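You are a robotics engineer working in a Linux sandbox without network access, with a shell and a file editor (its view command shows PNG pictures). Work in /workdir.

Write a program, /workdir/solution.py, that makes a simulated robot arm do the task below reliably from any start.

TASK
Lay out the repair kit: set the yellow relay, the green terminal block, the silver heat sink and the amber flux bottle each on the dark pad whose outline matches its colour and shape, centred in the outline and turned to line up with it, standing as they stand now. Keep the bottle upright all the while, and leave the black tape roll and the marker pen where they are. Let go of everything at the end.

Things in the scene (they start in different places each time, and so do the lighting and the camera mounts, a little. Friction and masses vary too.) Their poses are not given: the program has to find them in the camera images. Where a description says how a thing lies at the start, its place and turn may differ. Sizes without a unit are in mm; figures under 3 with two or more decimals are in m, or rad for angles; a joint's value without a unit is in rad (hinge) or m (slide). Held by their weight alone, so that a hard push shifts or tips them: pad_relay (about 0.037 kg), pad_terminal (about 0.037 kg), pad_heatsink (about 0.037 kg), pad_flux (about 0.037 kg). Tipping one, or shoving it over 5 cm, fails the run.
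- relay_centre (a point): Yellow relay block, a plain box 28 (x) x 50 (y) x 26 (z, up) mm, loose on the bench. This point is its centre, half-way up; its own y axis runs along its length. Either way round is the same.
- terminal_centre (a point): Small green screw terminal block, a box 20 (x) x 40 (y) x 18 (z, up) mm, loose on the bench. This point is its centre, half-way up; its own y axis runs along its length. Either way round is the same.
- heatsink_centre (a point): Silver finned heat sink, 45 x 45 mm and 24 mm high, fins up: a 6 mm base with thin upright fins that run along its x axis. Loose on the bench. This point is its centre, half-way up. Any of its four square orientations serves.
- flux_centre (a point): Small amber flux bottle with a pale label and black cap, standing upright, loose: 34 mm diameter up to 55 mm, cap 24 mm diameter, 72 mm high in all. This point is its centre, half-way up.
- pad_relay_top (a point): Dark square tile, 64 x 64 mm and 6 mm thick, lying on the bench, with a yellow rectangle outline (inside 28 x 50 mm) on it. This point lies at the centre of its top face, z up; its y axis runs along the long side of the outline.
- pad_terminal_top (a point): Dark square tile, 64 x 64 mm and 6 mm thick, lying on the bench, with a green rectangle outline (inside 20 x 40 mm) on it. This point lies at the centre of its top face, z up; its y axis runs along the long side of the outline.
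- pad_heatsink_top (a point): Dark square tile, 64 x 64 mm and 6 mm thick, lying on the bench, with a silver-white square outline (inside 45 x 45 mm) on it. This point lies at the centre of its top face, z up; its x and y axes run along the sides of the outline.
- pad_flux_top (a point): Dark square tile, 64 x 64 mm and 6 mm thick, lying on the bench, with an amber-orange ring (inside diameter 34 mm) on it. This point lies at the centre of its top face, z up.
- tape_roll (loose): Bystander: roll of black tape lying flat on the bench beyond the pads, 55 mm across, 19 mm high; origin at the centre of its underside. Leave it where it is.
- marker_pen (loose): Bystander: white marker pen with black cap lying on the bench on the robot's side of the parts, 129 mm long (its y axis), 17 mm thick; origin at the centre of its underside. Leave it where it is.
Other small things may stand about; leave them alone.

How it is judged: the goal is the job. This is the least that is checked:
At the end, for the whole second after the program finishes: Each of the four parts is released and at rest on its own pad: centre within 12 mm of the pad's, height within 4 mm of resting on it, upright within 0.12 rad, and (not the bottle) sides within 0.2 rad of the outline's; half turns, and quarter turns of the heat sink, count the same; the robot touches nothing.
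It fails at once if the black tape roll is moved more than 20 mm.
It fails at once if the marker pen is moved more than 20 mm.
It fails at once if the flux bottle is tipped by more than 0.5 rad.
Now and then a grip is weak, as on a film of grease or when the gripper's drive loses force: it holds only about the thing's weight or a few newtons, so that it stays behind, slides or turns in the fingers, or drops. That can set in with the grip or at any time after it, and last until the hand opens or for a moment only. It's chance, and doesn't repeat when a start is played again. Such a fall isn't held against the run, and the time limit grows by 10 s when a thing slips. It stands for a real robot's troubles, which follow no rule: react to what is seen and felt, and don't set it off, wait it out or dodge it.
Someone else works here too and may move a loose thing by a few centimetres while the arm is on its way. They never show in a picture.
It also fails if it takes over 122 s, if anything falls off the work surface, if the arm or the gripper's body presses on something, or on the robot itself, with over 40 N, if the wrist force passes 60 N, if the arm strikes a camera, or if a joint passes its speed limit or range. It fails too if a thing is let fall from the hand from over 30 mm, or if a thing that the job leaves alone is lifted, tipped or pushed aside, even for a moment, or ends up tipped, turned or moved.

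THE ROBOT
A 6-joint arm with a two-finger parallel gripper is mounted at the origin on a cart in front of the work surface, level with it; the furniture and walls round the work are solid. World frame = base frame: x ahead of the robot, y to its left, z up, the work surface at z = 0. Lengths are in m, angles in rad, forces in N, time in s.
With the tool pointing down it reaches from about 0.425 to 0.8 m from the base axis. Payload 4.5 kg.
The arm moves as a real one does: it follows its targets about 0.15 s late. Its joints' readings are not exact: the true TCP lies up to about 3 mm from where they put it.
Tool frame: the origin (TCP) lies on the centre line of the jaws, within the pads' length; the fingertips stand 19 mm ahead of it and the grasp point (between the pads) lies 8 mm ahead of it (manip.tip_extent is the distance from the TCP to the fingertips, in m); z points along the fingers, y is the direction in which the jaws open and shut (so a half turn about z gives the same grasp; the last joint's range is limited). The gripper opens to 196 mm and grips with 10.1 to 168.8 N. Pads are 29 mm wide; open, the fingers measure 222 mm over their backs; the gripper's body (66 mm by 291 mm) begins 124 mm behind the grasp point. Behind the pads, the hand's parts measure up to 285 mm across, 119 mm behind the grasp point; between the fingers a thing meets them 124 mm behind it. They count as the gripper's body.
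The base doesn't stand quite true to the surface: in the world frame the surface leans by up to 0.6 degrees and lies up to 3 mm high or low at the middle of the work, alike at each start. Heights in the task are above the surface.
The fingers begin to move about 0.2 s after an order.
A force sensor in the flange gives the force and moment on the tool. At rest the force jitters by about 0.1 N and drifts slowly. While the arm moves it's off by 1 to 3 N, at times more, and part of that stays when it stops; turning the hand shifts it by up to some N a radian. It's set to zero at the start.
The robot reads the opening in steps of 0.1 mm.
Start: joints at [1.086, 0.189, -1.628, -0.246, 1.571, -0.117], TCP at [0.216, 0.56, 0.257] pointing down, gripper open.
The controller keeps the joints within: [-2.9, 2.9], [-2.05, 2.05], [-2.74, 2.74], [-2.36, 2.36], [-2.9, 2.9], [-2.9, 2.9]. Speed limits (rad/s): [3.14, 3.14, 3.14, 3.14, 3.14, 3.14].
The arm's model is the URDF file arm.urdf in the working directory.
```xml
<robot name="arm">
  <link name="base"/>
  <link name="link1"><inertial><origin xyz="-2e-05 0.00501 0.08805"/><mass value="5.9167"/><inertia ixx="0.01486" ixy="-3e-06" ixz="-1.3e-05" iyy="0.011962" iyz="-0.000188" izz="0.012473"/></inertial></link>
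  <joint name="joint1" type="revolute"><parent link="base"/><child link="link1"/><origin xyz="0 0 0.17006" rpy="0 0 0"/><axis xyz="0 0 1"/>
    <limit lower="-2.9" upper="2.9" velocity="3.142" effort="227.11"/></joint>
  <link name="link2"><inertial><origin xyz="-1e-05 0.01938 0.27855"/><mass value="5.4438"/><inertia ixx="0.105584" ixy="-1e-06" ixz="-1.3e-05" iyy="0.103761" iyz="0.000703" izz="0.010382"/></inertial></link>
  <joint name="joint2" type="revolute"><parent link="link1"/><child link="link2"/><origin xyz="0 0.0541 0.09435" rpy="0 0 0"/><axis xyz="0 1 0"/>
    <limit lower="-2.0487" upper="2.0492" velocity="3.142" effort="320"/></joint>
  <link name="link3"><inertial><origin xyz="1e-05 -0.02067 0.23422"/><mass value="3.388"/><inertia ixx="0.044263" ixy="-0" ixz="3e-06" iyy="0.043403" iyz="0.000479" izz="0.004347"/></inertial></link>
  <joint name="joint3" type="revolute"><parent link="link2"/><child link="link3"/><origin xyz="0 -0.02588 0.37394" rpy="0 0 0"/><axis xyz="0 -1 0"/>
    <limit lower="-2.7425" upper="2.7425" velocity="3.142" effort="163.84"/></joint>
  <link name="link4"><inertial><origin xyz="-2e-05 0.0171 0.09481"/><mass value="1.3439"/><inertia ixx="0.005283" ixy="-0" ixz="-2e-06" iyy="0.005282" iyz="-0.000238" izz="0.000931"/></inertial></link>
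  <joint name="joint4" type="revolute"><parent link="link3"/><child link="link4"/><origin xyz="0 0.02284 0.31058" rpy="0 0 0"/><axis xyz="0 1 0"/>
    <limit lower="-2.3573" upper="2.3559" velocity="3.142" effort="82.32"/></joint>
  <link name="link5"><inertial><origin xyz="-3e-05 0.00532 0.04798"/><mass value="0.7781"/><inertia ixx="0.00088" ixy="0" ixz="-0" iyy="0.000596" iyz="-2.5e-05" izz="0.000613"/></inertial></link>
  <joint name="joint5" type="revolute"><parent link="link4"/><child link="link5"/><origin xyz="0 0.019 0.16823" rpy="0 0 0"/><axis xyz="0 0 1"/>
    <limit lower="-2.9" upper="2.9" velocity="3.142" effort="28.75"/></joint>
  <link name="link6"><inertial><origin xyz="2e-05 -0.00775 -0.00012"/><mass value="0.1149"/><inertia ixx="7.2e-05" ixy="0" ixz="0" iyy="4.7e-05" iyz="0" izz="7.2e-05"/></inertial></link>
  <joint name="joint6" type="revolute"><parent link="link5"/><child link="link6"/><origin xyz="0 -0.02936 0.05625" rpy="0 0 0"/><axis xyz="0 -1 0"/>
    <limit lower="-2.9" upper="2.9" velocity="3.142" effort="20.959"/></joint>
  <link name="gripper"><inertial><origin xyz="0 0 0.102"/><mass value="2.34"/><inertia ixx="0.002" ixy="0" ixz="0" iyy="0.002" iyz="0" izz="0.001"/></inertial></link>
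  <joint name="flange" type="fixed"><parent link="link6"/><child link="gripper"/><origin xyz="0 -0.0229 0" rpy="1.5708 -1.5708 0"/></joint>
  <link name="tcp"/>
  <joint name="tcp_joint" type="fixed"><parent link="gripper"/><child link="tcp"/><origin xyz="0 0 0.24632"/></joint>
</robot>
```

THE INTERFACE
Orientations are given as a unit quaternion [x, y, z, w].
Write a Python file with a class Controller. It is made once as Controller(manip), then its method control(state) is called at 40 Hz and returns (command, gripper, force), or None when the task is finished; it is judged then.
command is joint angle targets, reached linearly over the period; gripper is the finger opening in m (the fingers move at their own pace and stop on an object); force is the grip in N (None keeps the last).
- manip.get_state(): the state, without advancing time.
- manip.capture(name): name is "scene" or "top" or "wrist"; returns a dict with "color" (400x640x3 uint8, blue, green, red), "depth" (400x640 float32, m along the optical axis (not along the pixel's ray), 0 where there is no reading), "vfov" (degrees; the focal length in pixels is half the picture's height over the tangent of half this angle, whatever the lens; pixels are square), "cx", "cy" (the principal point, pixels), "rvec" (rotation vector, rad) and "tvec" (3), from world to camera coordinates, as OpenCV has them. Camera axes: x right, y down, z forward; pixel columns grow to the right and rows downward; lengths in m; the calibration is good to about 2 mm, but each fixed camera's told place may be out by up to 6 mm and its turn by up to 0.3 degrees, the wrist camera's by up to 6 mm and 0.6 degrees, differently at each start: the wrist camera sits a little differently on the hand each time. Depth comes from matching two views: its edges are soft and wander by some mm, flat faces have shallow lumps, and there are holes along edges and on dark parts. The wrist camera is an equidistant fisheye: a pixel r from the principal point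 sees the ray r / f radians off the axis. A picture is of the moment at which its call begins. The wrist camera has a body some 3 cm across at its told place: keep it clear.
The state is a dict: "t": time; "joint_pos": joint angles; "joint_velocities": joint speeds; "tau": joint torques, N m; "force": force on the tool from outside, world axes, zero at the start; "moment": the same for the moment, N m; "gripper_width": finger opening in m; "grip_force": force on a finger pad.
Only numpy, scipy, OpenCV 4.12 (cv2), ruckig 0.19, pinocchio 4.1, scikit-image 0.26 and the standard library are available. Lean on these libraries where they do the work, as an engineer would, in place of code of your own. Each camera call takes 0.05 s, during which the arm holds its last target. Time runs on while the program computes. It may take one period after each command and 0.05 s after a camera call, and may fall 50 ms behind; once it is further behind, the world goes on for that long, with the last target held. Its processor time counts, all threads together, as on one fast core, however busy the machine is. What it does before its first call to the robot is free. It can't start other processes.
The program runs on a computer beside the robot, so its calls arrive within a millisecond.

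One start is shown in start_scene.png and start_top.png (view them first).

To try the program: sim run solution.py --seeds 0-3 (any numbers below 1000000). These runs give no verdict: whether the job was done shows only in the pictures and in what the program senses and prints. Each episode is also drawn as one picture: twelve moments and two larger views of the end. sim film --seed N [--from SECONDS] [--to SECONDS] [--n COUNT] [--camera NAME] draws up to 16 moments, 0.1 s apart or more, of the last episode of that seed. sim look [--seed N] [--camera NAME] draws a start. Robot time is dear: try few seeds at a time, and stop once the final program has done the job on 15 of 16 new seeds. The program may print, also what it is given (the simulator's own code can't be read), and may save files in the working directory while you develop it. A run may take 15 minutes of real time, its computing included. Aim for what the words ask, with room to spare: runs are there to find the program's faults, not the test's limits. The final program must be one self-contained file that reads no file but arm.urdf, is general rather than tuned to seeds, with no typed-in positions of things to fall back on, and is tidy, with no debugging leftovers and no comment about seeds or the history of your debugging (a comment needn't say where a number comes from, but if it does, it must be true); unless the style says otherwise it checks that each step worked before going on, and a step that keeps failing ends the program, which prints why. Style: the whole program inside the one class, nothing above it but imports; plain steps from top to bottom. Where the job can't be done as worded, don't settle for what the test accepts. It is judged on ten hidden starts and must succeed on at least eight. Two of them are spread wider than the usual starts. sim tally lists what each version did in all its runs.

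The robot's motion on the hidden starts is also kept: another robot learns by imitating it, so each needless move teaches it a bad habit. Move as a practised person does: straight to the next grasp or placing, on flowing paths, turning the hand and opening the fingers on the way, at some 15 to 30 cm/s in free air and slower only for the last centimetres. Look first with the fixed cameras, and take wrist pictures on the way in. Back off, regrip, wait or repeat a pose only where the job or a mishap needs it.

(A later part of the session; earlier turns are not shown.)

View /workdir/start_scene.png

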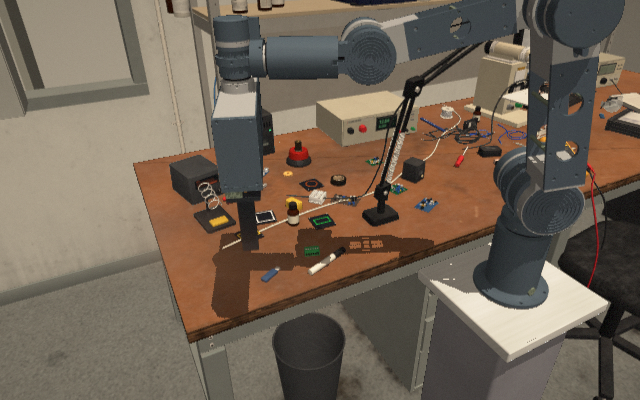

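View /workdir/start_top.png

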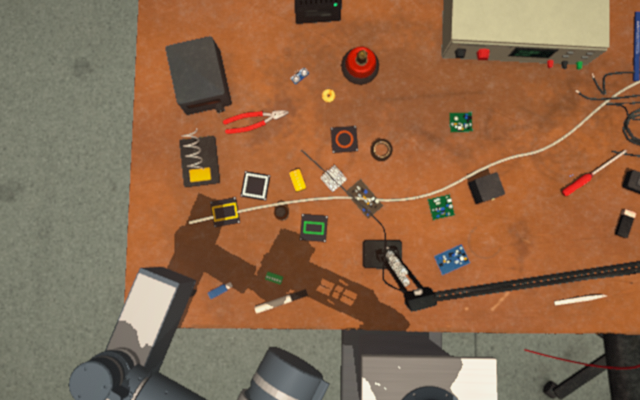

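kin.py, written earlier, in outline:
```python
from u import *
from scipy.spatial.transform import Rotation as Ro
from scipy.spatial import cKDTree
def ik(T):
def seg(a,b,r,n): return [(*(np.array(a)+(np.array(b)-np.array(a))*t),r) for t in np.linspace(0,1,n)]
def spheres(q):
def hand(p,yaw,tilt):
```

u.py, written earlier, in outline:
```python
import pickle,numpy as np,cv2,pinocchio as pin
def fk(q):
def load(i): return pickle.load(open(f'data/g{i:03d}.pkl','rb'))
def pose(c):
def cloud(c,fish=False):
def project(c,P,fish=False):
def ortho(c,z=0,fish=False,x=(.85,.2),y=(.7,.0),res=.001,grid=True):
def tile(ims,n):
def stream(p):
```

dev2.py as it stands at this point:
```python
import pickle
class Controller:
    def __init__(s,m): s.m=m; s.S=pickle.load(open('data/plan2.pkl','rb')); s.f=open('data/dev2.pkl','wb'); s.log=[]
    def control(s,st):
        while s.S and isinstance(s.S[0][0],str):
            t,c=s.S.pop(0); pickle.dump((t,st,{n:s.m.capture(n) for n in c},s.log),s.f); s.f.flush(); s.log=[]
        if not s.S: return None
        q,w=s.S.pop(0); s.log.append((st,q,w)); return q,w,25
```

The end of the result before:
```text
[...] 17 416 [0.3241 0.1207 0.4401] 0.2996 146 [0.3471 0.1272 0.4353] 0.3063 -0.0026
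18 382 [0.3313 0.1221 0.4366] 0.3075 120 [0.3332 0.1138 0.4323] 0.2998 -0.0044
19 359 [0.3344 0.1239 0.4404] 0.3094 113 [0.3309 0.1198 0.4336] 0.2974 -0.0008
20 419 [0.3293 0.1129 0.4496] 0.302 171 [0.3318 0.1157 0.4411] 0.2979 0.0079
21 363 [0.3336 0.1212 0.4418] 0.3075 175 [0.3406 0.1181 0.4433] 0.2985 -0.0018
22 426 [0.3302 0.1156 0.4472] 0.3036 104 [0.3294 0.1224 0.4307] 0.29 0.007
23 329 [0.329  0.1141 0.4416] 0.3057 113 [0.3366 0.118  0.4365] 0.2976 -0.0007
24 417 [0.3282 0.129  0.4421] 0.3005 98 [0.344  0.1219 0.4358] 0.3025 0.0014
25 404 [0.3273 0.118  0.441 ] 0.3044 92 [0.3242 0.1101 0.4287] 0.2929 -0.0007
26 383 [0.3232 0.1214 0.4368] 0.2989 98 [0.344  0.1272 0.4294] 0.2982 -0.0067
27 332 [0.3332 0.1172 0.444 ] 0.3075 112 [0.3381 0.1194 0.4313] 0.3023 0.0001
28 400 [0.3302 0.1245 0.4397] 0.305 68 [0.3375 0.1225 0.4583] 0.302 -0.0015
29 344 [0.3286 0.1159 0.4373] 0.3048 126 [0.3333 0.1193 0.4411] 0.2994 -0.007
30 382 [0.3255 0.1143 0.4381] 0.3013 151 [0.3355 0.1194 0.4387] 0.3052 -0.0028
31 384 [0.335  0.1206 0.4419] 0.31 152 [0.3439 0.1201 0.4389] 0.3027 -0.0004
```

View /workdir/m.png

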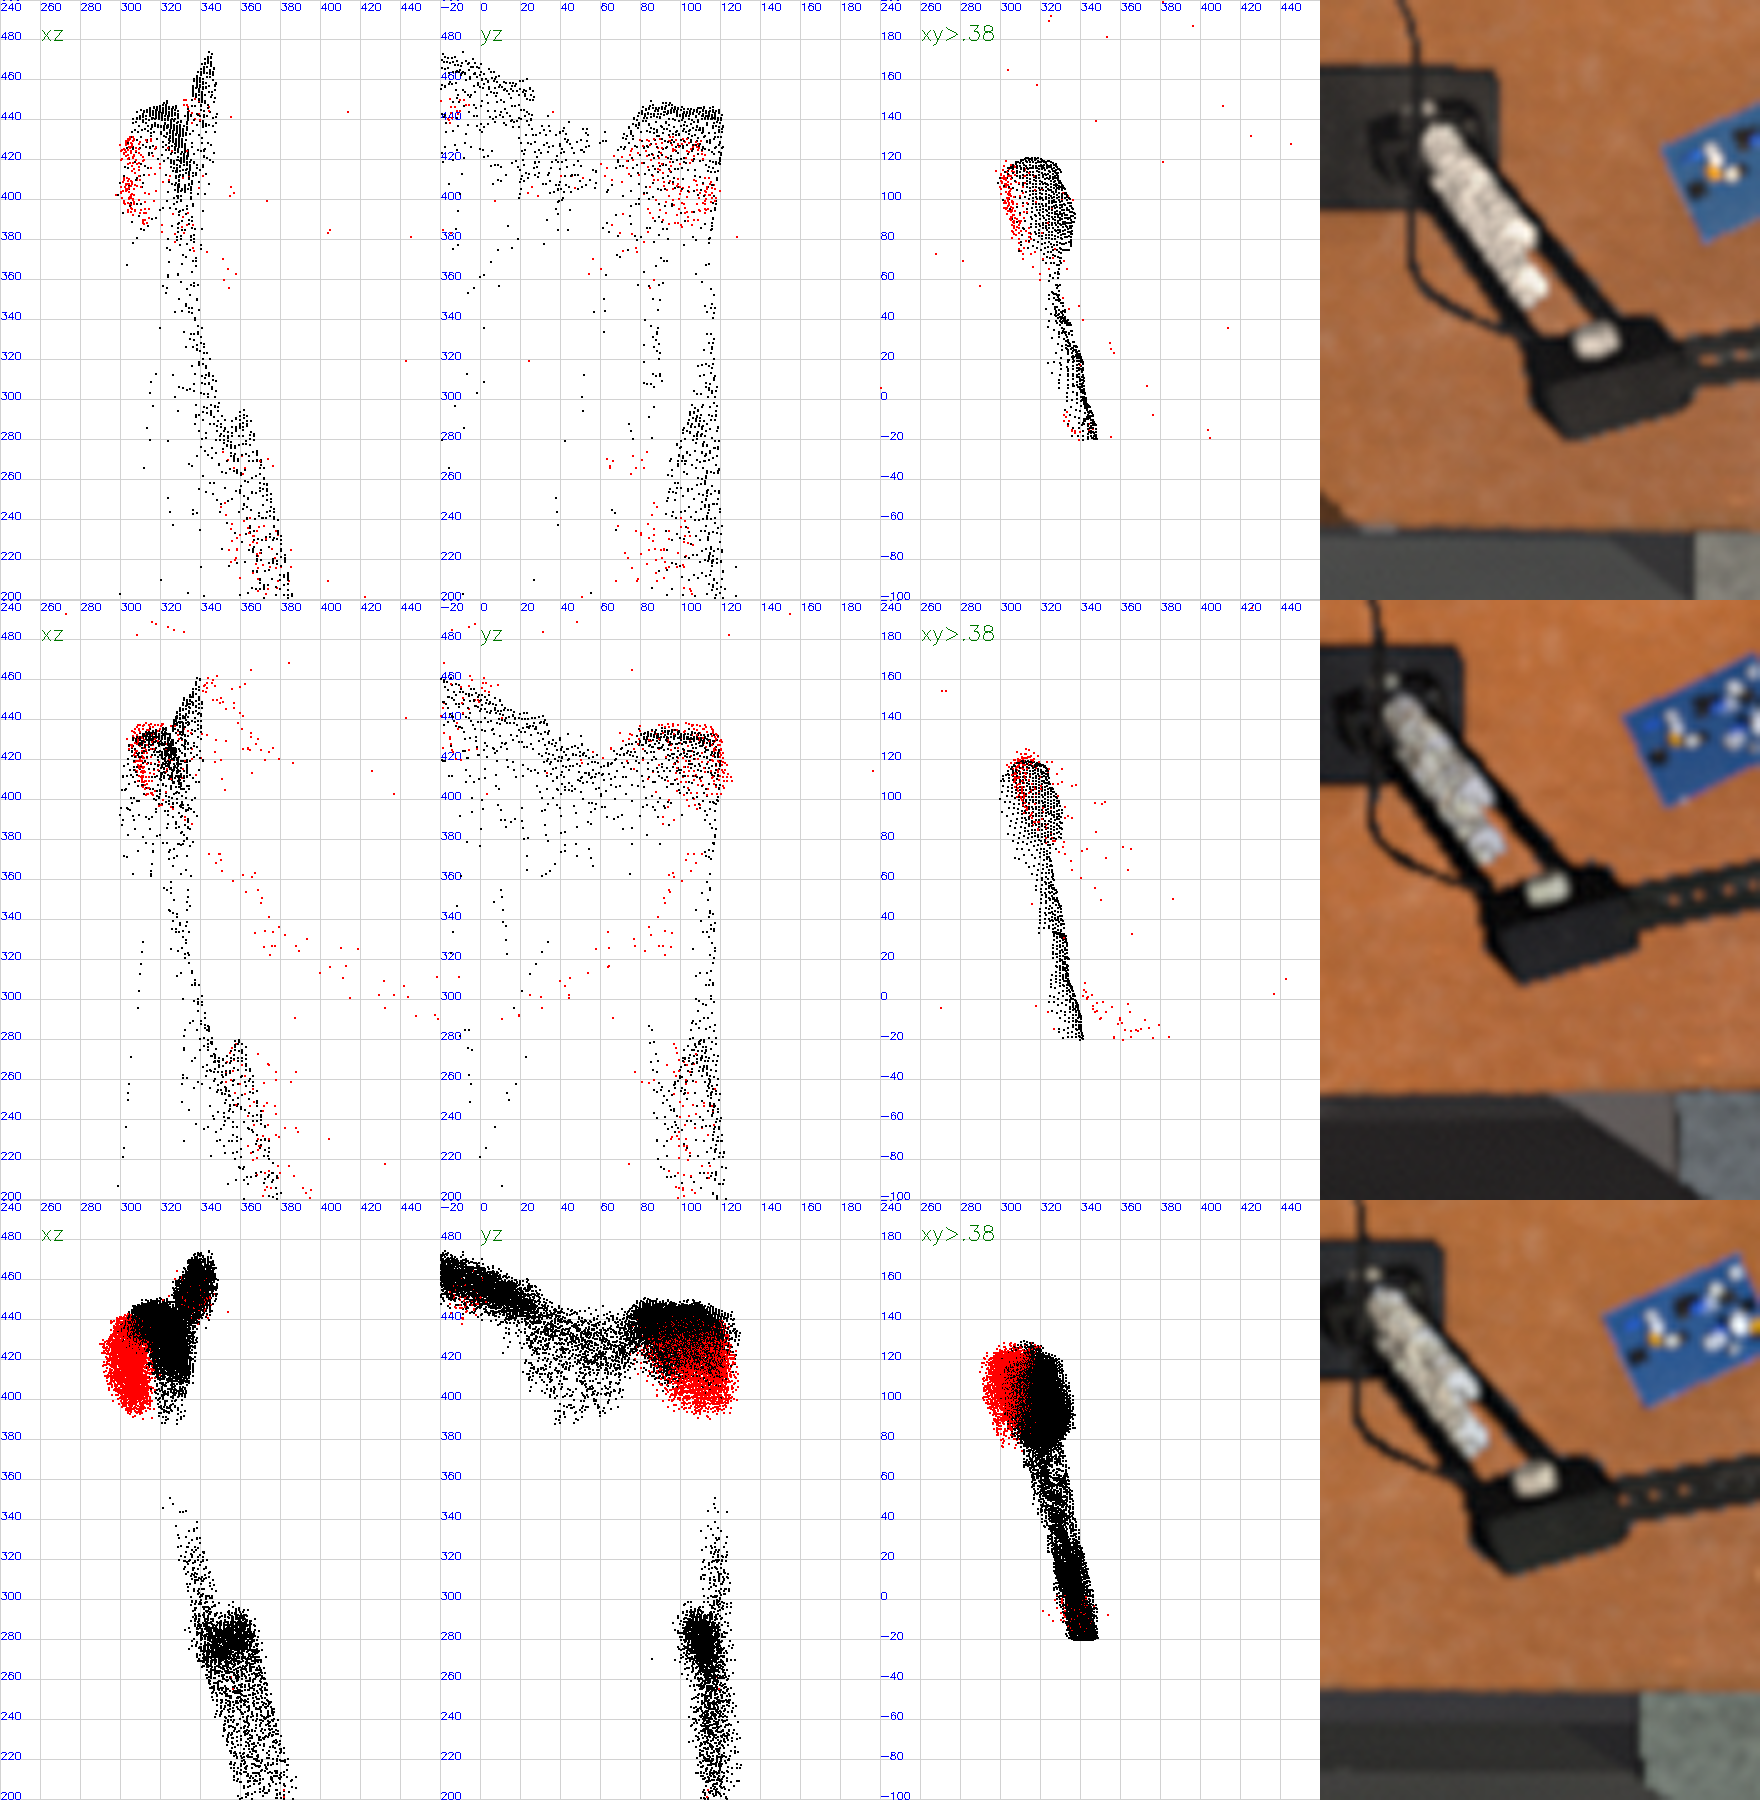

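```bash
cd /workdir; cat > truth.py <<'E'
from kin import *
def box(c,h,yaw):
    g=np.array([(a,b,d) for a in np.linspace(-1,1,7) for b in np.linspace(-1,1,11) for d in np.linspace(-1,1,11)])*h
    return Ro.from_euler('z',yaw).apply(g)+c
def rod(a,b,r,n=60):
    s=np.array(seg(a,b,0,n))[:,:3];d=np.array(b)-a;u=np.cross(d,(1,0,0));u/=np.linalg.norm(u);v=np.cross(d,u);v/=np.linalg.norm(v)
    return np.vstack([s+r*(np.cos(t)*u+np.sin(t)*v) for t in np.arange(8)*np.pi/4])
LAMP=np.vstack([box((.316,.095,.417),(.013,.025,.026),.2),rod((.385,.115,.02),(.385,.115,.13),.022,20),rod((.385,.115,.13),(.352,.108,.29),.022,30),rod((.35,.108,.29),(.318,.105,.40),.014,20),rod((.32,.07,.42),(.375,-.22,.51),.015)])
B=[(2,'b',(0,.025,.195),(.032,.043,.135)),(3,'c',(0,.0435,0),(.05,.0765)),(3,'b',(0,-.0245,.16),(.031,.031,.12)),(3,'c',(0,-.0245,.31058),(.046,.078)),(4,'z',(0,.019,.15),(.034,.11)),(0,'b',(0,0,-.182),(.033,.146,.065)),(0,'b',(0,0,-.05),(.015,.05,.07)),(0,'z',(0,0,-.31),(.036,.06))]
def clr(q,all=False):
    T=fk(q);o=[]
    for j,k,c,h in B:
        M=data.oMi[j].homogeneous if j else T
        L=(LAMP-M[:3,3])@M[:3,:3]-c
        e=abs(L)-h if k=='b' else np.c_[np.hypot(L[:,0],L[:,2]),abs(L[:,1])]-h if k=='c' else np.c_[np.hypot(L[:,0],L[:,1]),abs(L[:,2])]-h
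        o.append((np.linalg.norm(np.maximum(e,0),axis=1)+np.minimum(e.max(1),0)).min())
    return np.array(o) if all else min(o)
if __name__=='__main__':
  for t in (13.85,13.9,13.92,13.95):
    u=(t-13.58-.16);u=u*u*(3-2*u);print(t,clr(ik(hand(np.array((.36,.33,.13))+u*np.array((.14,.07,0)),0,0))))
  for p in [(.63,.125),(.655,.125),(.67,.14),(.68,.17),(.61,.17),(.64,.2),(.67,.24),(.52,.25)]:
    for yaw in (70,80,90,100,110,125):
      row=[]
      for t in range(20,80,5):
        qs=[ik(hand((*p,z),np.radians(yaw),np.radians(t))) for z in (.024,.05)]
        if any(q is None for q in qs): row.append('    --');continue
        c=np.minimum(*[clr(q,1) for q in qs]);row.append('%4d/%d'%(c.min()*1000,c.argmin()))
      print(p,'%3d'%yaw,*row)
E
python3 truth.py
```

```text
13.85 0.0013233062732527605
13.9 -0.0026982927379799806
13.92 -0.004104544432384602
13.95 -0.0044643976041364025
(0.63, 0.125)  70  -15/2   -9/2   -5/2   -3/2   -4/2   -9/2   -9/1   -4/1    0/1     --     --     --
(0.63, 0.125)  80  -24/2  -20/2  -16/2  -13/2  -11/2  -10/2  -12/2  -10/2    1/2   14/1   18/1     --
(0.63, 0.125)  90  -28/2  -29/2  -29/2  -27/2  -24/2  -17/2  -11/2   -6/2   -1/2    4/2   13/2   31/1
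(0.63, 0.125) 100  -29/2  -30/2  -29/2  -29/2  -24/2  -16/2   -8/2   -1/2    5/2   10/2   14/2   19/2
(0.63, 0.125) 110  -29/2  -30/2  -30/2  -30/2  -26/3  -24/3  -20/3  -15/3   -6/3    0/3   14/3   24/2
(0.63, 0.125) 125  -44/3  -44/3  -44/3  -43/3  -43/3  -38/3  -34/3  -27/3  -18/3   -9/3   -1/3    4/3
(0.655, 0.125)  70   -9/2   -5/2   -4/2   -5/2   -9/2  -18/1  -13/1   -8/1     --     --     --     --
(0.655, 0.125)  80  -17/2  -14/2  -12/2  -10/2  -10/2  -13/2  -11/2   -2/2    6/1   10/1     --     --
(0.655, 0.125)  90  -26/2  -24/2  -23/2  -22/2  -20/2  -19/2  -14/2   -9/2   -3/2    3/2   18/2   26/1
(0.655, 0.125) 100  -30/2  -29/2  -30/2  -30/2  -26/2  -19/2  -12/2   -5/2    0/2    5/2    9/2   17/2
(0.655, 0.125) 110  -30/2  -29/2  -30/2  -30/2  -27/2  -18/2   -9/2   -2/2    4/2    9/2   14/2   18/2
(0.655, 0.125) 125  -33/3  -41/3  -43/3  -42/3  -43/3  -42/3  -42/3  -34/3  -24/3  -16/3   -8/3   -3/3
(0.67, 0.14)  70   -6/2   -4/2   -5/2   -8/2  -20/1  -14/1   -9/1     --     --     --     --     --
(0.67, 0.14)  80  -12/2  -10/2   -9/2  -10/2  -12/2  -12/2   -3/2    5/1    9/1     --     --     --
(0.67, 0.14)  90  -20/2  -19/2  -18/2  -18/2  -17/2  -17/2  -11/2   -5/2    1/2   13/2   26/1     --
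(0.67, 0.14) 100  -29/2  -29/2  -30/2  -30/2  -22/2  -15/2   -9/2   -2/2    3/2    7/2   15/2   24/2
(0.67, 0.14) 110  -30/2  -29/2  -30/2  -30/2  -23/2  -14/2   -6/2    0/2    7/2   12/2   17/2   20/2
(0.67, 0.14) 125  -29/2  -30/2  -30/2  -35/3  -40/3  -39/3  -38/3  -29/3  -20/3  -12/3   -5/3    0/3
(0.68, 0.17)  70   -5/2   -5/2   -8/2  -17/1  -11/1   -5/1     --     --     --     --     --     --
(0.68, 0.17)  80  -10/2   -9/2   -9/2  -11/2   -9/2   -1/2    9/1   14/1     --     --     --     --
(0.68, 0.17)  90  -16/2  -15/2  -15/2  -15/2  -14/2   -8/2   -2/2    6/2   19/2   31/1   40/1     --
(0.68, 0.17) 100  -24/2  -24/2  -25/2  -19/2  -13/2   -6/2    0/2    6/2   12/2   21/2   30/2   46/2
(0.68, 0.17) 110  -29/2  -30/2  -29/2  -21/2  -12/2   -4/2    3/2   10/2   16/2   22/2   26/2   30/2
(0.68, 0.17) 125  -30/2  -29/2  -30/2  -24/2  -16/3  -20/3  -13/3  -13/3   -6/3    1/3    7/3   12/3
(0.61, 0.17)  70  -15/2   -9/2   -4/2   -1/2   -3/2   -9/2    0/2   14/1   18/1     --     --     --
(0.61, 0.17)  80  -25/2  -19/2  -14/2   -9/2   -7/2   -3/2    0/2    7/2   19/2   34/1     --     --
(0.61, 0.17)  90  -29/2  -29/2  -21/2  -13/2   -5/2    0/2    7/2   13/2   19/2   29/2   40/2   52/1
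(0.61, 0.17) 100  -30/2  -30/2  -21/2  -11/2   -1/2    6/2   14/2   21/2   27/2   32/2   36/2   46/2
(0.61, 0.17) 110  -30/2  -30/2  -22/3  -19/3  -14/3   -7/3    3/3   15/3   28/3   38/2   43/2   47/2
(0.61, 0.17) 125  -45/3  -43/3  -42/3  -41/3  -33/3  -21/3  -10/3    0/3    9/3   17/3   24/3   30/3
(0.64, 0.2)  70   -6/2   -3/2   -2/2   -6/2   -7/2   11/1   16/1     --     --     --     --     --
(0.64, 0.2)  80  -13/2   -9/2   -7/2   -6/2   -4/2    1/2   12/2   30/2   35/1     --     --     --
(0.64, 0.2)  90  -22/2  -18/2  -12/2   -5/2    0/2    6/2   13/2   22/2   33/2   49/2   53/1     --
(0.64, 0.2) 100  -30/2  -21/2  -12/2   -4/2    4/2   12/2   19/2   26/2   31/2   39/2   49/2   65/2
(0.64, 0.2) 110  -30/2  -22/2  -12/2   -1/2    7/2   16/2   24/2   31/2   37/2   42/2   47/2   51/2
(0.64, 0.2) 125  -30/2  -24/2  -25/3  -23/3  -19/3  -11/3   -1/3    7/3   16/3   24/3   31/3   36/3
(0.67, 0.24)  70   -5/2   -8/2   -7/2    9/1   15/1     --     --     --     --     --     --     --
(0.67, 0.24)  80   -7/2   -7/2   -7/2   -1/2   10/2   29/1   34/1     --     --     --     --     --
(0.67, 0.24)  90  -12/2  -10/2   -4/2    0/2    9/2   20/2   31/2   48/2   53/1     --     --     --
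(0.67, 0.24) 100  -18/2   -9/2   -2/2    5/2   13/2   21/2   28/2   38/2   49/2   60/2   69/1     --
(0.67, 0.24) 110  -19/2  -10/2   -1/2    8/2   17/2   25/2   32/2   39/2   44/2   51/2   60/2   70/2
(0.67, 0.24) 125  -22/2  -12/2   -1/2    8/2   17/2   24/3   31/3   37/3   43/3   49/3   56/3   62/3
(0.52, 0.25)  70   -2/2    5/2   15/2   24/2   30/2   33/2   36/2   49/2   64/1     --     --     --
(0.52, 0.25)  80    3/2   12/2   20/2   29/2   38/2   44/2   48/2   53/2   66/2   81/2   85/1     --
(0.52, 0.25)  90   -4/3   14/3   28/2   37/2   45/2   53/2   59/2   65/2   70/2   79/2   94/2  100/1
(0.52, 0.25) 100  -16/3   -2/3   14/3   31/3   50/3   61/2   68/2   74/2   80/2   84/2   91/2  103/2
(0.52, 0.25) 110  -20/3   -7/3    5/3   19/3   33/3   46/3   62/3   79/3   88/2   94/2   98/2  102/2
(0.52, 0.25) 125  -20/3   -6/3    6/3   21/3   34/3   45/3   56/3   65/3   73/3   81/3   91/3  105/3
```

```bash
cd /workdir; cat > mk3.py <<'E'
from truth import *
S=[];q=np.array([1.086, 0.189, -1.628, -0.246, 1.571, -0.117])
def J(q1,T,g=0,lin=False):
    global q
    n=int(T*40);a=q
    for i in range(1,n+1): u=i/n;u=u if lin else u*u*(3-2*u);q=a+(np.array(q1)-a)*u;S.append((q,g,clr(q)))
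for p,yaw,t in (((.63,.125,.024),100,65),((.63,.125,.024),80,65),((.52,.25,.024),100,25)):
    a=ik(hand(p,np.radians(yaw),np.radians(t)));a[4]=0.0 if t>30 else .3;a[5]=1.57;a[0]=.8
    if t<30: a[5]=0
    J(a,1.5);b=a.copy()
    while clr(b)>.03:b[0]-=.002
    J(b,.8)
    while clr(b)>.003:b[0]-=.001
    print(b,clr(b,1),fk(b)[:3,3])
    J(b,3.5,1,True);J(b,.3,1);J(a,.8)
print(len(S)/40,min(fk(s[0])[2,3] for s in S),min(s[2] for s in S if not s[1]),abs(np.diff([s[0] for s in S],axis=0)).max()*40)
pickle.dump(S,open('data/plan3.pkl','wb'))
E
python3 mk3.py
cat > dev3.py <<'E'
import pickle
class Controller:
    def __init__(s,m): s.m=m; s.S=pickle.load(open('data/plan3.pkl','rb')); s.n=0; s.hit=False
    def control(s,st):
        if not s.S: return None
        q,g,c=s.S.pop(0); s.n=s.n+1 if g else 0
        if s.n==24: s.t0=st['tau'][0]
        if s.n>24:
            if s.n%25==0: print('%.1f clr %.1f tau1 %.2f'%(st['t'],c*1000,st['tau'][0]))
            if abs(st['tau'][0]-s.t0)>2.:
                print('TOUCH',st['t'],c,st['tau'],st['joint_pos']); 
                while s.S[0][1]: s.S.pop(0)
                while s.S[0][0][0]<q[0]+.01: s.S.pop(0)
                q=s.S[0][0]
        return q,.06,25
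E
```

```text
[ 0.468   0.9037 -1.4583 -0.2021  0.      1.57  ] [0.0774 0.0268 0.0029 0.0763 0.1704 0.1542 0.2379 0.2615] [0.7267 0.1113 0.1502]
[ 0.397   1.1478 -0.7296  0.5804  0.      1.57  ] [0.0458 0.0027 0.0154 0.2056 0.2577 0.2587 0.3247 0.3284] [0.8067 0.0904 0.1502]
[ 0.559   0.5863 -1.8944 -0.7483  0.3     0.    ] [0.1623 0.1329 0.0318 0.0027 0.1349 0.1524 0.186  0.2306] [0.6269 0.1384 0.2075]
20.7 0.14521261918232573 0.0029341486576426063 1.6863751851851916
```

```bash
cd /workdir; sed -i 's/a\[0\]=.8$/a[0]=.62/' mk3.py; cat >> mk3.py <<'E'
import truth
D=stream('data/dev2.pkl');c=[d for d in D if d[0]=='term'][0][2]['wrist'];P=cloud(c,1)[c['depth']>0];P=P[(P[:,1]>.5)&(P[:,0]>.55)&(P[:,2]>.02)&(P[:,2]<.2)&(P[:,1]<.7)]
print(P[P[:,0]<.71][:,2].max(),P[:,2].max())
truth.LAMP=np.vstack([P[::5],[(.4575,.239,.075)]]);print([int(clr(s[0])*1000) for s in S[::10]])
E
python3 mk3.py
```

```text
[ 0.468   0.9037 -1.4583 -0.2021  0.      1.57  ] [0.0774 0.0268 0.0029 0.0763 0.1704 0.1542 0.2379 0.2615] [0.7267 0.1113 0.1502]
[ 0.397   1.1478 -0.7296  0.5804  0.      1.57  ] [0.0458 0.0027 0.0154 0.2056 0.2577 0.2587 0.3247 0.3284] [0.8067 0.0904 0.1502]
[ 0.559   0.5863 -1.8944 -0.7483  0.3     0.    ] [0.1623 0.1329 0.0318 0.0027 0.1349 0.1524 0.186  0.2306] [0.6269 0.1384 0.2075]
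20.7 0.14521261918232573 0.002748830055910234 1.6863751851851916
0.1084540322681336 0.1084540322681336
[356, 295, 209, 105, 41, 32, 44, 57, 64, 65, 66, 68, 69, 72, 74, 77, 80, 83, 86, 89, 91, 93, 96, 98, 99, 91, 65, 51, 43, 34, 25, 13, 6, 5, 5, 12, 48, 57, 60, 63, 66, 70, 74, 78, 82, 86, 90, 90, 90, 90, 90, 91, 91, 69, 10, 5, 12, 28, 46, 80, 80, 57, 57, 57, 57, 56, 56, 55, 55, 54, 54, 54, 54, 54, 54, 55, 55, 56, 56, 56, 56, 54, 56]
```

```bash
cd /workdir; sed -i 's/a\[4\]=0.0 if/a[4]=-0.35 if/' mk3.py; python3 mk3.py | tail -3 && sim run dev3.py --seeds 0
```

```text
20.7 0.19653213642918874 0.002748830055910234 1.920288518518527
0.1084540322681336 0.1084540322681336
[356, 290, 201, 98, 50, 30, 33, 47, 56, 57, 57, 58, 59, 60, 62, 64, 66, 69, 72, 75, 79, 82, 86, 90, 90, 79, 57, 40, 32, 24, 12, -6, -13, -15, -13, -4, 43, 57, 62, 66, 69, 72, 76, 79, 83, 87, 91, 95, 99, 101, 101, 102, 102, 71, -4, -15, -6, 25, 57, 88, 82, 57, 57, 57, 57, 56, 56, 55, 55, 54, 54, 54, 54, 54, 54, 55, 55, 56, 56, 56, 56, 54, 56]
seed 0: stopped at 7.77 s: the arm or the gripper's body pressed on something with over 40 N (gripper body/arm wrist3 on solder_station_c0) (7.77 s)
  peaks (forces smoothed over 0.04 s; joint_speed as a share of its limit): {'wrist_N': 59.26, 'joint_speed': 0.6}
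  printed:
    2.9 clr 24.9 tau1 -2.27
    3.5 clr 20.1 tau1 -2.28
    4.2 clr 15.3 tau1 -2.27
    4.8 clr 10.6 tau1 -2.27
    5.4 clr 5.8 tau1 -2.27
    6.0 clr 2.9 tau1 -2.07
seed 0 drawn, picture: /workdir/pics/film_35_0.png
1 run
```

```bash
cd /workdir; python3 - <<'E'
from u import *
ims=[]
for i in (0,3,9):
  d=load(i);c=d['wrist'];T=fk(d['state']['joint_pos'])
  P=cloud(c,1);Q=(P-T[:3,3])@T[:3,:3];ok=(c['depth']>0)&(Q[...,2]<.06)
  q=Q[ok]
  ims.append(np.hstack([plot(q,1,2,(-.16,.16),(-.2,.04),'yz',3000),np.vstack([plot(q[abs(q[:,1])<.05],2,0,(-.24,.06),(-.04,.08),'zx mid',3000),plot(q[abs(q[:,1])>.09],2,0,(-.24,.06),(-.04,.08),'zx side',3000)])]))
cv2.imwrite('m.png',np.vstack(ims[:2]))
c=load(3)['wrist'];z=c['depth'];h=cv2.applyColorMap(np.clip(z/.3*255,0,255).astype('u1'),cv2.COLORMAP_TURBO);h[z==0]=0
cv2.imwrite('m2.png',cv2.resize(np.vstack([np.clip(c['color'][190:310]*1.7,0,255).astype('u1'),h[190:310],np.clip(load(11)['wrist']['color'][190:310]*1.7,0,255).astype('u1')]),None,fx=3,fy=3,interpolation=0))
E
```

View /workdir/m.png

View /workdir/m2.png

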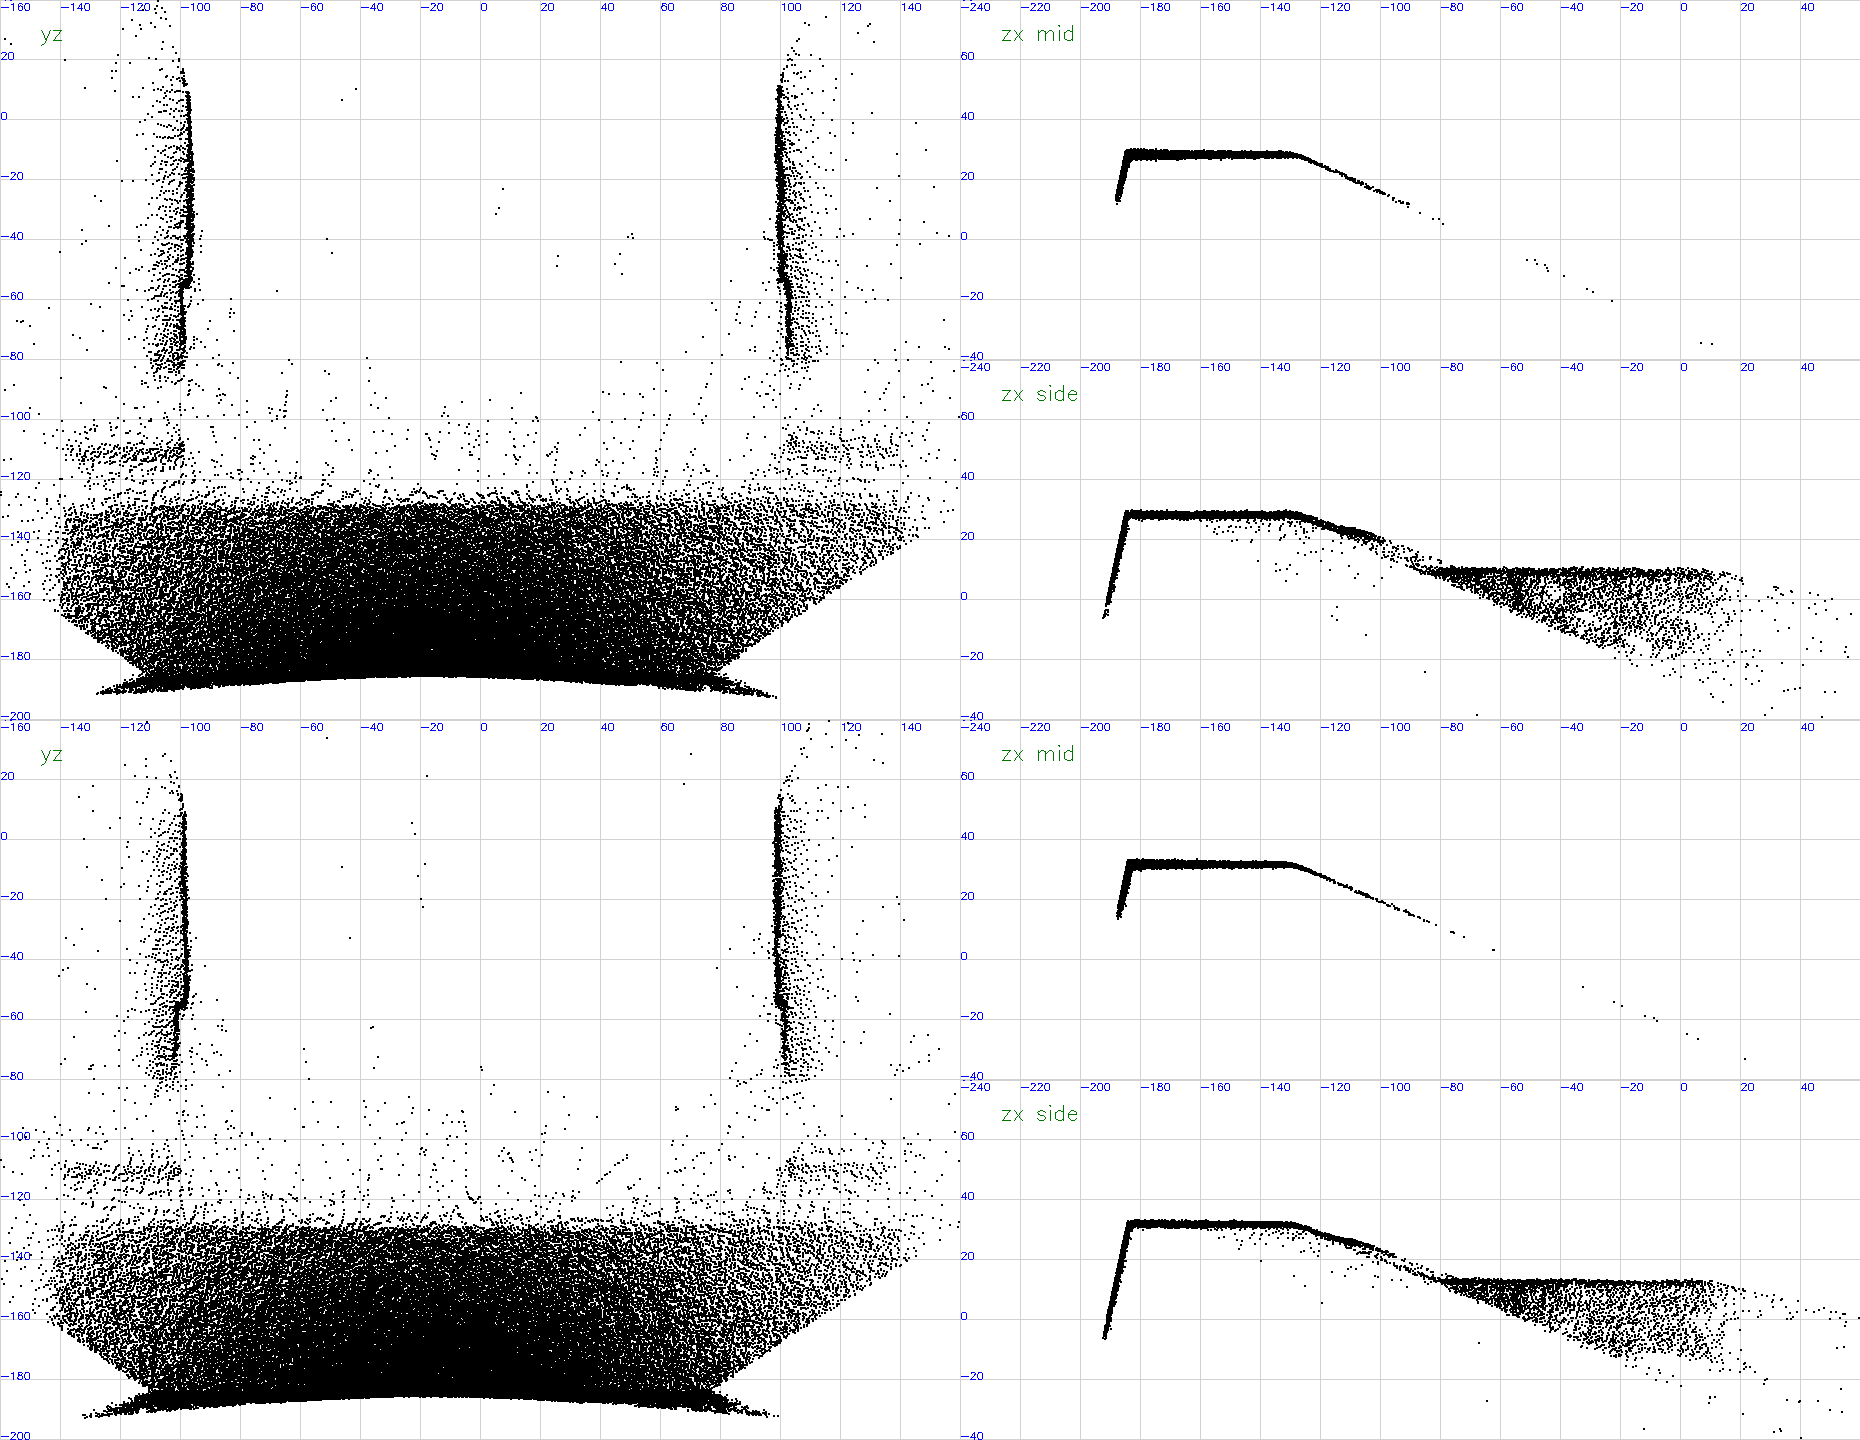

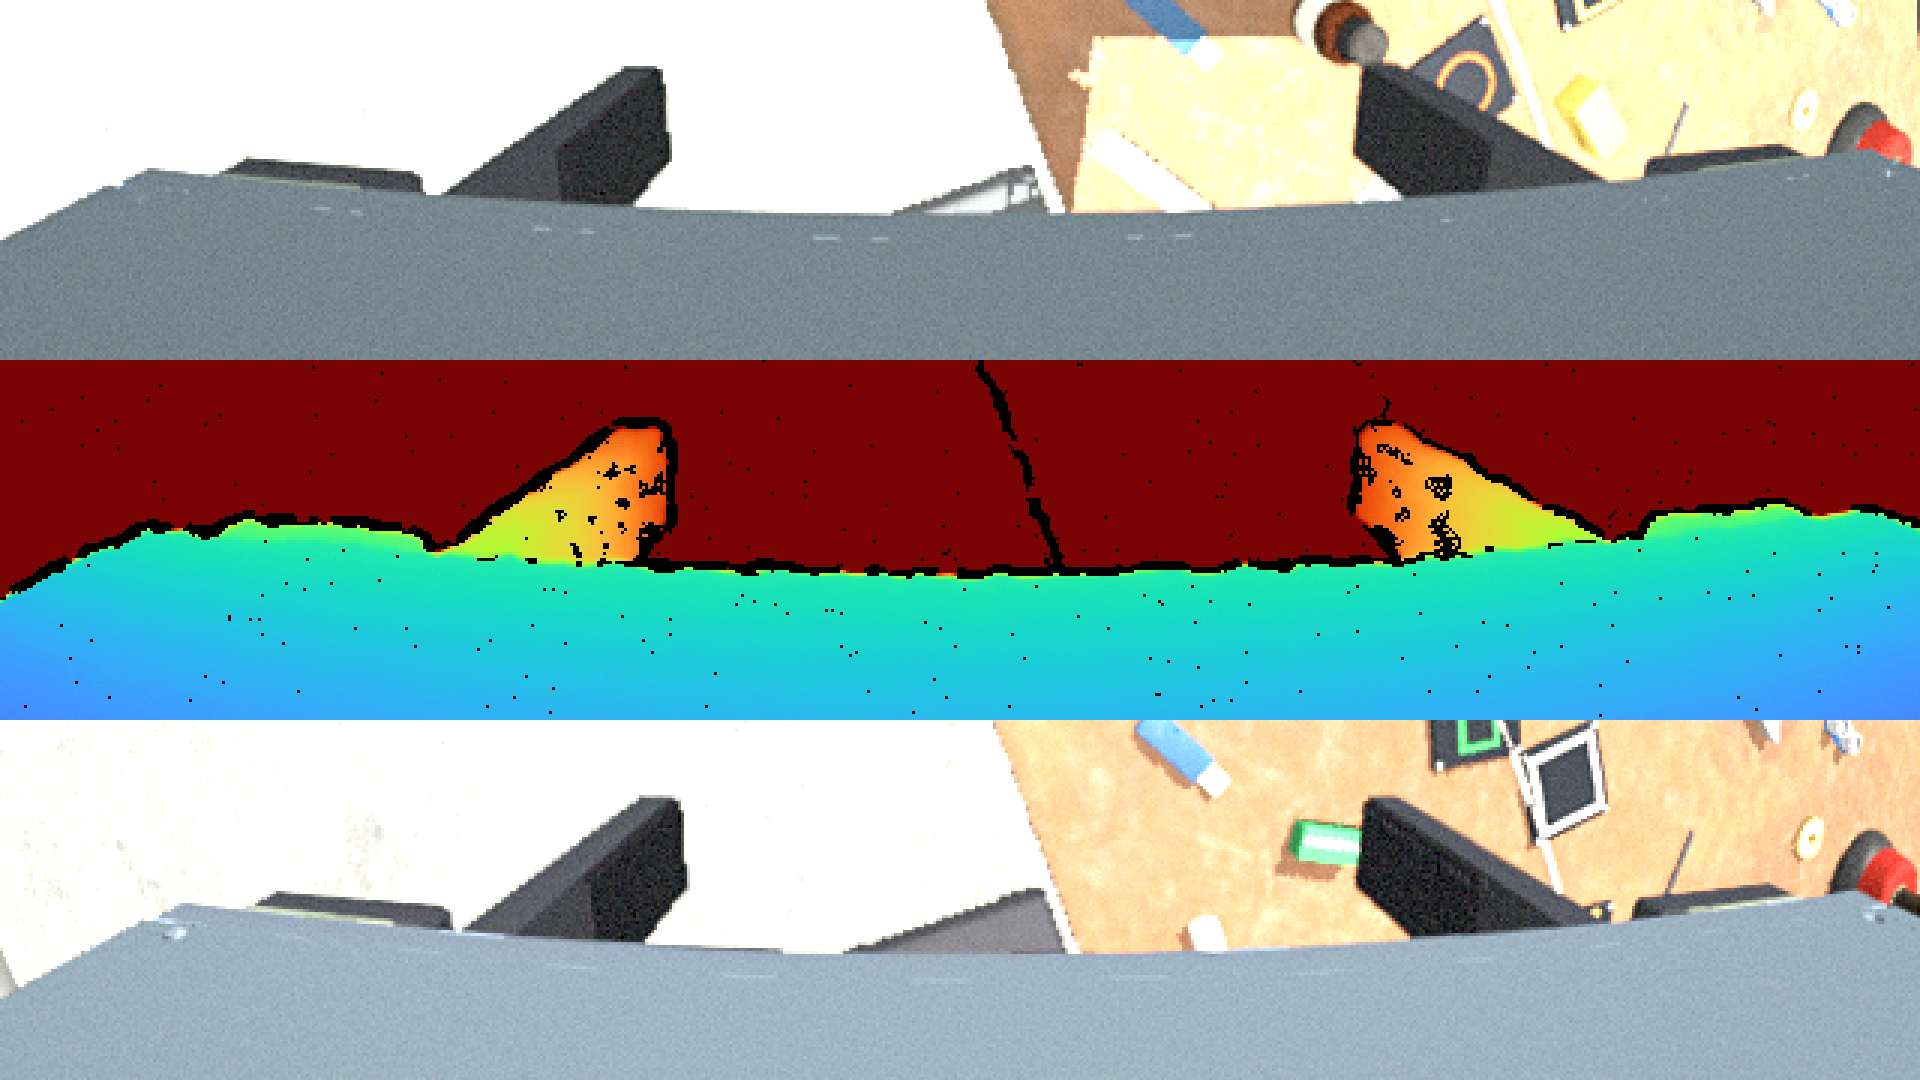

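```bash
cd /workdir; cat > cal.py <<'E'
from u import *
from scipy.optimize import least_squares
from scipy.spatial.transform import Rotation as Ro
import time
def rays(c):
    f=200/np.tan(np.radians(c['vfov'])/2)
    v,u=np.mgrid[:400,:640];x=(u-c['cx'])/f;y=(v-c['cy'])/f
    r=np.hypot(x,y)+1e-9;k=np.tan(np.minimum(r,1.5))/r
    return np.dstack([x*k,y*k,np.ones_like(x)])
def calib(c,T,w,X0=.033,Z0=-.127,XF=.0145,verb=False):
    M=np.linalg.inv(T)@pose(c);ry=rays(c);z=c['depth']
    good=(cv2.erode(z,np.ones((3,3)))>.055)&(z<.28)
    P=(ry*z[...,None])[good];P=P[np.r_[True,(P[1:,2]>.13)|(np.arange(1,len(P))%40==0)]]
    g=cv2.GaussianBlur(c['color'].astype('f4'),(5,3),0);grad=np.abs(g[2:]-g[:-2]).sum(2)
    near=(z>0)&(z<.125);row=np.argmax(near,0)
    cols=np.arange(0,640);win=row[:,None]+np.arange(-7,4)
    k=np.argmax(grad[win-1,cols[:,None]],1);E=ry[win[cols,k],cols]
    def apply(p): return Ro.from_rotvec(p[3:]).as_matrix()@M[:3,:3],M[:3,3]+p[:3]
    p=np.zeros(6)
    for tol in (.009,.002):
        R,t=apply(p);Q=P@R.T+t;a=abs(Q[:,1])-w/2
        face=P[(Q[:,2]<-.14)&(abs(Q[:,1])<.125)]
        inner=P[(Q[:,2]>-.045)&(Q[:,2]<.005)&(Q[:,0]<XF-.002-tol)&(abs(a)<tol)]
        side=P[(Q[:,2]>-.075)&(Q[:,2]<0)&(a>.003+tol/2)&(abs(Q[:,0]-XF)<tol)] if tol<.005 else P[:0]
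        D=E@R.T;H=t+D*((X0-t[0])/D[:,:1]);edge=E[(abs(H[:,1])<.06)&(abs(H[:,2]-Z0)<.02)]
        def res(p,parts=False):
            R,t=apply(p);D=edge@R.T
            r=[face@R[0]+t[0]-X0,abs(inner@R[1]+t[1])-w/2,side@R[0]+t[0]-XF,t[2]+D[:,2]*(X0-t[0])/D[:,0]-Z0]
            return r if parts else np.concatenate(r)
        p=least_squares(res,p,loss='soft_l1',f_scale=.0005,x_scale=[1,1,1,5,5,5]).x
    if verb: print([(len(r),round(np.median(r)*1e3,2),round(r.std()*1e3,2)) for r in res(p,1)],end=' ')
    N=np.eye(4);N[:3,:3],N[:3,3]=apply(p);return p,N
def setpose(c,T):
    c=dict(c);R=T[:3,:3].T;c['rvec']=cv2.Rodrigues(R)[0].ravel();c['tvec']=-R@T[:3,3];return c
def meas(c):
    P=cloud(c,1);k=(c['depth']>0)&(P[...,0]>.28)&(P[...,0]<.55)&(P[...,1]>.42)&(P[...,1]<.64)&(abs(P[...,2])<.02);Q=P[k]
    A=np.c_[Q[:,:2]-(.42,.53),np.ones(len(Q))];k=np.ones(len(Q),bool)
    for _ in range(4): x=np.linalg.lstsq(A[k],Q[k,2],rcond=None)[0];k=abs(A@x-Q[:,2])<.003
    im=ortho(c,.008,1,x=(.33,.26),y=(.55,.44),res=.0005,grid=False).astype(float);m=(im[...,0]>im[...,2]*1.25);r,cc=np.nonzero(m)
    im=ortho(c,.02,1,x=(.63,.53),y=(.62,.5),res=.0005,grid=False).astype(float);m=(im[...,1]>im[...,2]*.75)&(im[...,0]<im[...,1]*.6);r2,c2=np.nonzero(m)
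    return np.r_[np.degrees(x[:2]),x[2]*1e3,330-np.median(r)/2,550-np.median(cc)/2,630-np.median(r2)/2,620-np.median(c2)/2]
if __name__=='__main__':
  ps=[];A=[];B=[]
  for i in range(32):
    d=load(i);T=fk(d['state']['joint_pos']);t=time.time();p,N=calib(d['wrist'],T,d['state']['gripper_width'],verb=i<8);t=time.time()-t
    ps.append(np.r_[p[:3]*1e3,np.degrees(p[3:])]);A.append(meas(d['wrist']));B.append(meas(setpose(d['wrist'],T@N)))
    if i<8:print(ps[-1].round(2),B[-1].round(1),round(t,3))
  for X in(ps,A,B):print(np.nanmean(X,0),np.nanstd(X,0),np.nanmax(np.abs(X-np.nanmean(X,0)),0))
E
python3 cal.py
```

```text
[(1172, np.float64(-0.0), np.float64(0.43)), (791, np.float64(0.12), np.float64(0.62)), (510, np.float64(0.02), np.float64(0.44)), (305, np.float64(-0.03), np.float64(1.26))] [ 4.27 -2.32 -1.02 -0.31  0.14  0.17] [ -0.4   0.1   0.5 295.5 508.5 573.  555. ] 0.053
[(1169, np.float64(-0.01), np.float64(0.43)), (1151, np.float64(-0.47), np.float64(0.52)), (525, np.float64(0.03), np.float64(0.54)), (309, np.float64(-0.06), np.float64(1.34))] [ 3.04  4.13 -1.34 -0.04  0.18  0.1 ] [ -0.4   0.1   2.6 296.  508.  573.5 555. ] 0.027
[(1227, np.float64(0.02), np.float64(0.45)), (710, np.float64(-0.25), np.float64(0.53)), (565, np.float64(-0.03), np.float64(0.43)), (301, np.float64(-0.0), np.float64(1.28))] [ 5.36 -0.3  -3.51  0.41  0.13 -0.31] [ -0.4   0.2   1.6 295.5 509.5 573.5 556. ] 0.033
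[(1099, np.float64(0.01), np.float64(0.42)), (719, np.float64(0.56), np.float64(0.58)), (556, np.float64(0.01), np.float64(0.44)), (310, np.float64(-0.02), np.float64(1.26))] [ 0.63 -1.27 -0.3  -0.25  0.29 -0.03] [ -0.3   0.1  -0.1 296.5 509.5 574.5 556. ] 0.03
[(1178, np.float64(-0.01), np.float64(0.39)), (906, np.float64(0.27), np.float64(0.55)), (503, np.float64(0.01), np.float64(0.41)), (298, np.float64(-0.08), np.float64(1.23))] [-0.58 -0.84 -6.74 -0.28  0.13  0.22] [ -0.1  -0.1   2.  297.  507.5 575.5 554.5] 0.027
[(1095, np.float64(0.01), np.float64(0.36)), (584, np.float64(0.78), np.float64(0.6)), (461, np.float64(-0.01), np.float64(0.39)), (302, np.float64(0.01), np.float64(0.83))] [-3.   -1.76 -5.26  0.13  0.08 -0.34] [ -0.3   0.1  -1.  296.  509.5 574.  555.5] 0.024
[(1064, np.float64(0.01), np.float64(0.42)), (1062, np.float64(-0.07), np.float64(0.64)), (445, np.float64(-0.0), np.float64(0.44)), (315, np.float64(-0.04), np.float64(1.17))] [ 1.25 -1.44  2.03  0.05  0.14  0.1 ] [ -0.5   0.    1.2 295.  508.  572.  555. ] 0.025
[(1106, np.float64(-0.0), np.float64(0.41)), (644, np.float64(0.01), np.float64(0.53)), (351, np.float64(0.01), np.float64(0.43)), (310, np.float64(-0.02), np.float64(1.43))] [ 0.47  1.48 -1.36 -0.08  0.53  0.22] [ -0.    0.1   2.  298.  509.  577.  555.5] 0.025
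[ 1.8735 -0.2455 -1.4519 -0.0744  0.0714 -0.0885] [2.6378 2.2732 2.4389 0.3347 0.2305 0.2425] [5.2478 4.9337 5.2876 0.6618 0.5239 0.5606]
[ -0.2941   0.0106   0.129  295.1719 506.5312 572.1562 552.5938] [0.2715 0.2379 2.9425 3.3532 3.2624 4.6173 3.5232] [0.4846 0.5326 5.8952 7.3281 8.9688 9.8438 9.9062]
[ -0.1993   0.0507   1.8348 296.7812 508.4375 574.9219 555.0156] [0.1859 0.092  1.2498 0.9917 0.6818 1.6062 0.6787] [0.3685 0.2133 2.8738 2.2188 1.0625 3.5781 1.5156]
```

```bash
cd /workdir; python3 - <<'E'
s=open('cal.py').read()
s=s.replace("X0=.033,Z0=-.127,XF=.0145","X0=.0313,Z0=-.1256,XF=.013").replace("Ro.from_rotvec(p[3:])","Ro.from_rotvec(p[3:6])").replace("p=np.zeros(6)","p=np.zeros(7)").replace("[1,1,1,5,5,5]","[1,1,1,5,5,5,5]")
s=s.replace("r=[face@R[0]+t[0]-X0,abs(inner@R[1]+t[1])-w/2,side@R[0]+t[0]-XF,","R=R*(1+p[6]);r=[face@R[0]+t[0]-X0,abs(inner@R[1]+t[1])-w/2,side@R[0]+t[0]-XF,")
s=s.replace("B.append(meas(setpose(d['wrist'],T@N)))","d['wrist']['depth']*=1+p[6];B.append(meas(setpose(d['wrist'],T@N)))")
open('cal.py','w').write(s)
E
python3 cal.py | tail -3; cat > reg.py <<'E'
from cal import *
def plane(P):
    A=np.c_[P[:,:2],np.ones(len(P))];k=abs(P[:,2]-np.median(P[:,2]))<.01
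    for _ in range(3): x=np.linalg.lstsq(A[k],P[k,2],rcond=None)[0];e=A@x-P[:,2];k=abs(e)<2*e[k].std()
    return x
O=[]
for i in range(32):
    d=load(i);T=fk(d['state']['joint_pos']);p,N=calib(d['wrist'],T,d['state']['gripper_width']);w=setpose(d['wrist'],T@N);w['depth']=w['depth']*(1+p[6])
    top=d['top'];P=cloud(top);k=(top['depth']>0)&(abs(P[...,2])<.03)&(P[...,0]>.25);pl=plane(P[k][::7]);z0=pl@(.5,.3,1);top['depth']=top['depth']*(1+z0/1.37)
    P=cloud(top)
    W=cloud(w,1);low=((w['depth']>0)&(abs(W[...,2])<.016)).astype('u1');low=cv2.erode(cv2.morphologyEx(low,cv2.MORPH_CLOSE,np.ones((3,3))),np.ones((5,5)))
    kw=dict(x=(.8,.22),y=(.66,.2),res=.002,grid=False)
    a=ortho(w,.004,1,**kw);m=ortho(dict(w,color=low),.004,1,**kw)>0;b=ortho(top,.004,**kw)
    def hp(im): im=np.log(im.astype('f4')+20);return cv2.GaussianBlur(im,(0,0),1)-cv2.GaussianBlur(im,(0,0),3)
    r=cv2.matchTemplate(hp(b),(hp(a)*m[...,None])[10:-10,10:-10],cv2.TM_CCORR);r=cv2.resize(r,None,fx=5,fy=5,interpolation=cv2.INTER_CUBIC)
    sh=((np.array(np.unravel_index(r.argmax(),r.shape))-2)/5-10)*.002
    E=P[(top['depth']>0)&(P[...,0]>.27)&(P[...,0]<.36)&(P[...,1]<.15)&(P[...,1]>.06)&(P[...,2]>.415)&(P[...,2]<.47)]
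    im=ortho(top,.44,x=(.35,.28),y=(.14,.09),res=.0005,grid=False).astype(float);e=np.r_[np.percentile(E,98,axis=0)]
    O.append(np.r_[e,e[:2]+sh,sh,np.radians(np.degrees(pl[:2]))]*1e3)
O=np.array(O);print(O.mean(0),O.std(0),abs(O-O.mean(0)).max(0),sep='\n')
print(np.linalg.lstsq(np.c_[O[:,7:9],np.ones(32)],O[:,3:5],rcond=None)[0])
E
python3 reg.py
```

```text
[ 0.0793 -0.2185 -0.2566 -0.0727  0.1594 -0.0868  0.0008] [2.6407 2.2785 2.4011 0.3401 0.2326 0.2421 0.1784] [5.1213 5.0869 4.9534 0.6945 0.538  0.5596 0.4509]
[ -0.2941   0.0106   0.129  295.1719 506.5312 572.1562 552.5938] [0.2715 0.2379 2.9425 3.3532 3.2624 4.6173 3.5232] [0.4846 0.5326 5.8952 7.3281 8.9688 9.8438 9.9062]
[ -0.1689   0.1334   0.588  296.2344 507.7578 573.6875 554.1875] [0.1876 0.0914 0.8085 1.023  0.5846 1.6944 0.6465] [0.3577 0.2099 1.6835 2.2656 1.2578 3.8125 1.3125]
[330.1118 119.6839 442.6429 330.5368 117.0714   0.425   -2.6125  -3.729   -2.477 ]
[3.2808 3.6903 1.3862 2.3707 1.7203 4.286  3.9459 2.2505 2.315 ]
[6.9417 9.2574 3.2525 4.8958 3.5616 9.225  6.6125 5.5874 5.3287]
[[ -0.4627  -0.0678]
 [  0.0366  -0.3188]
 [328.9021 116.0288]]
```

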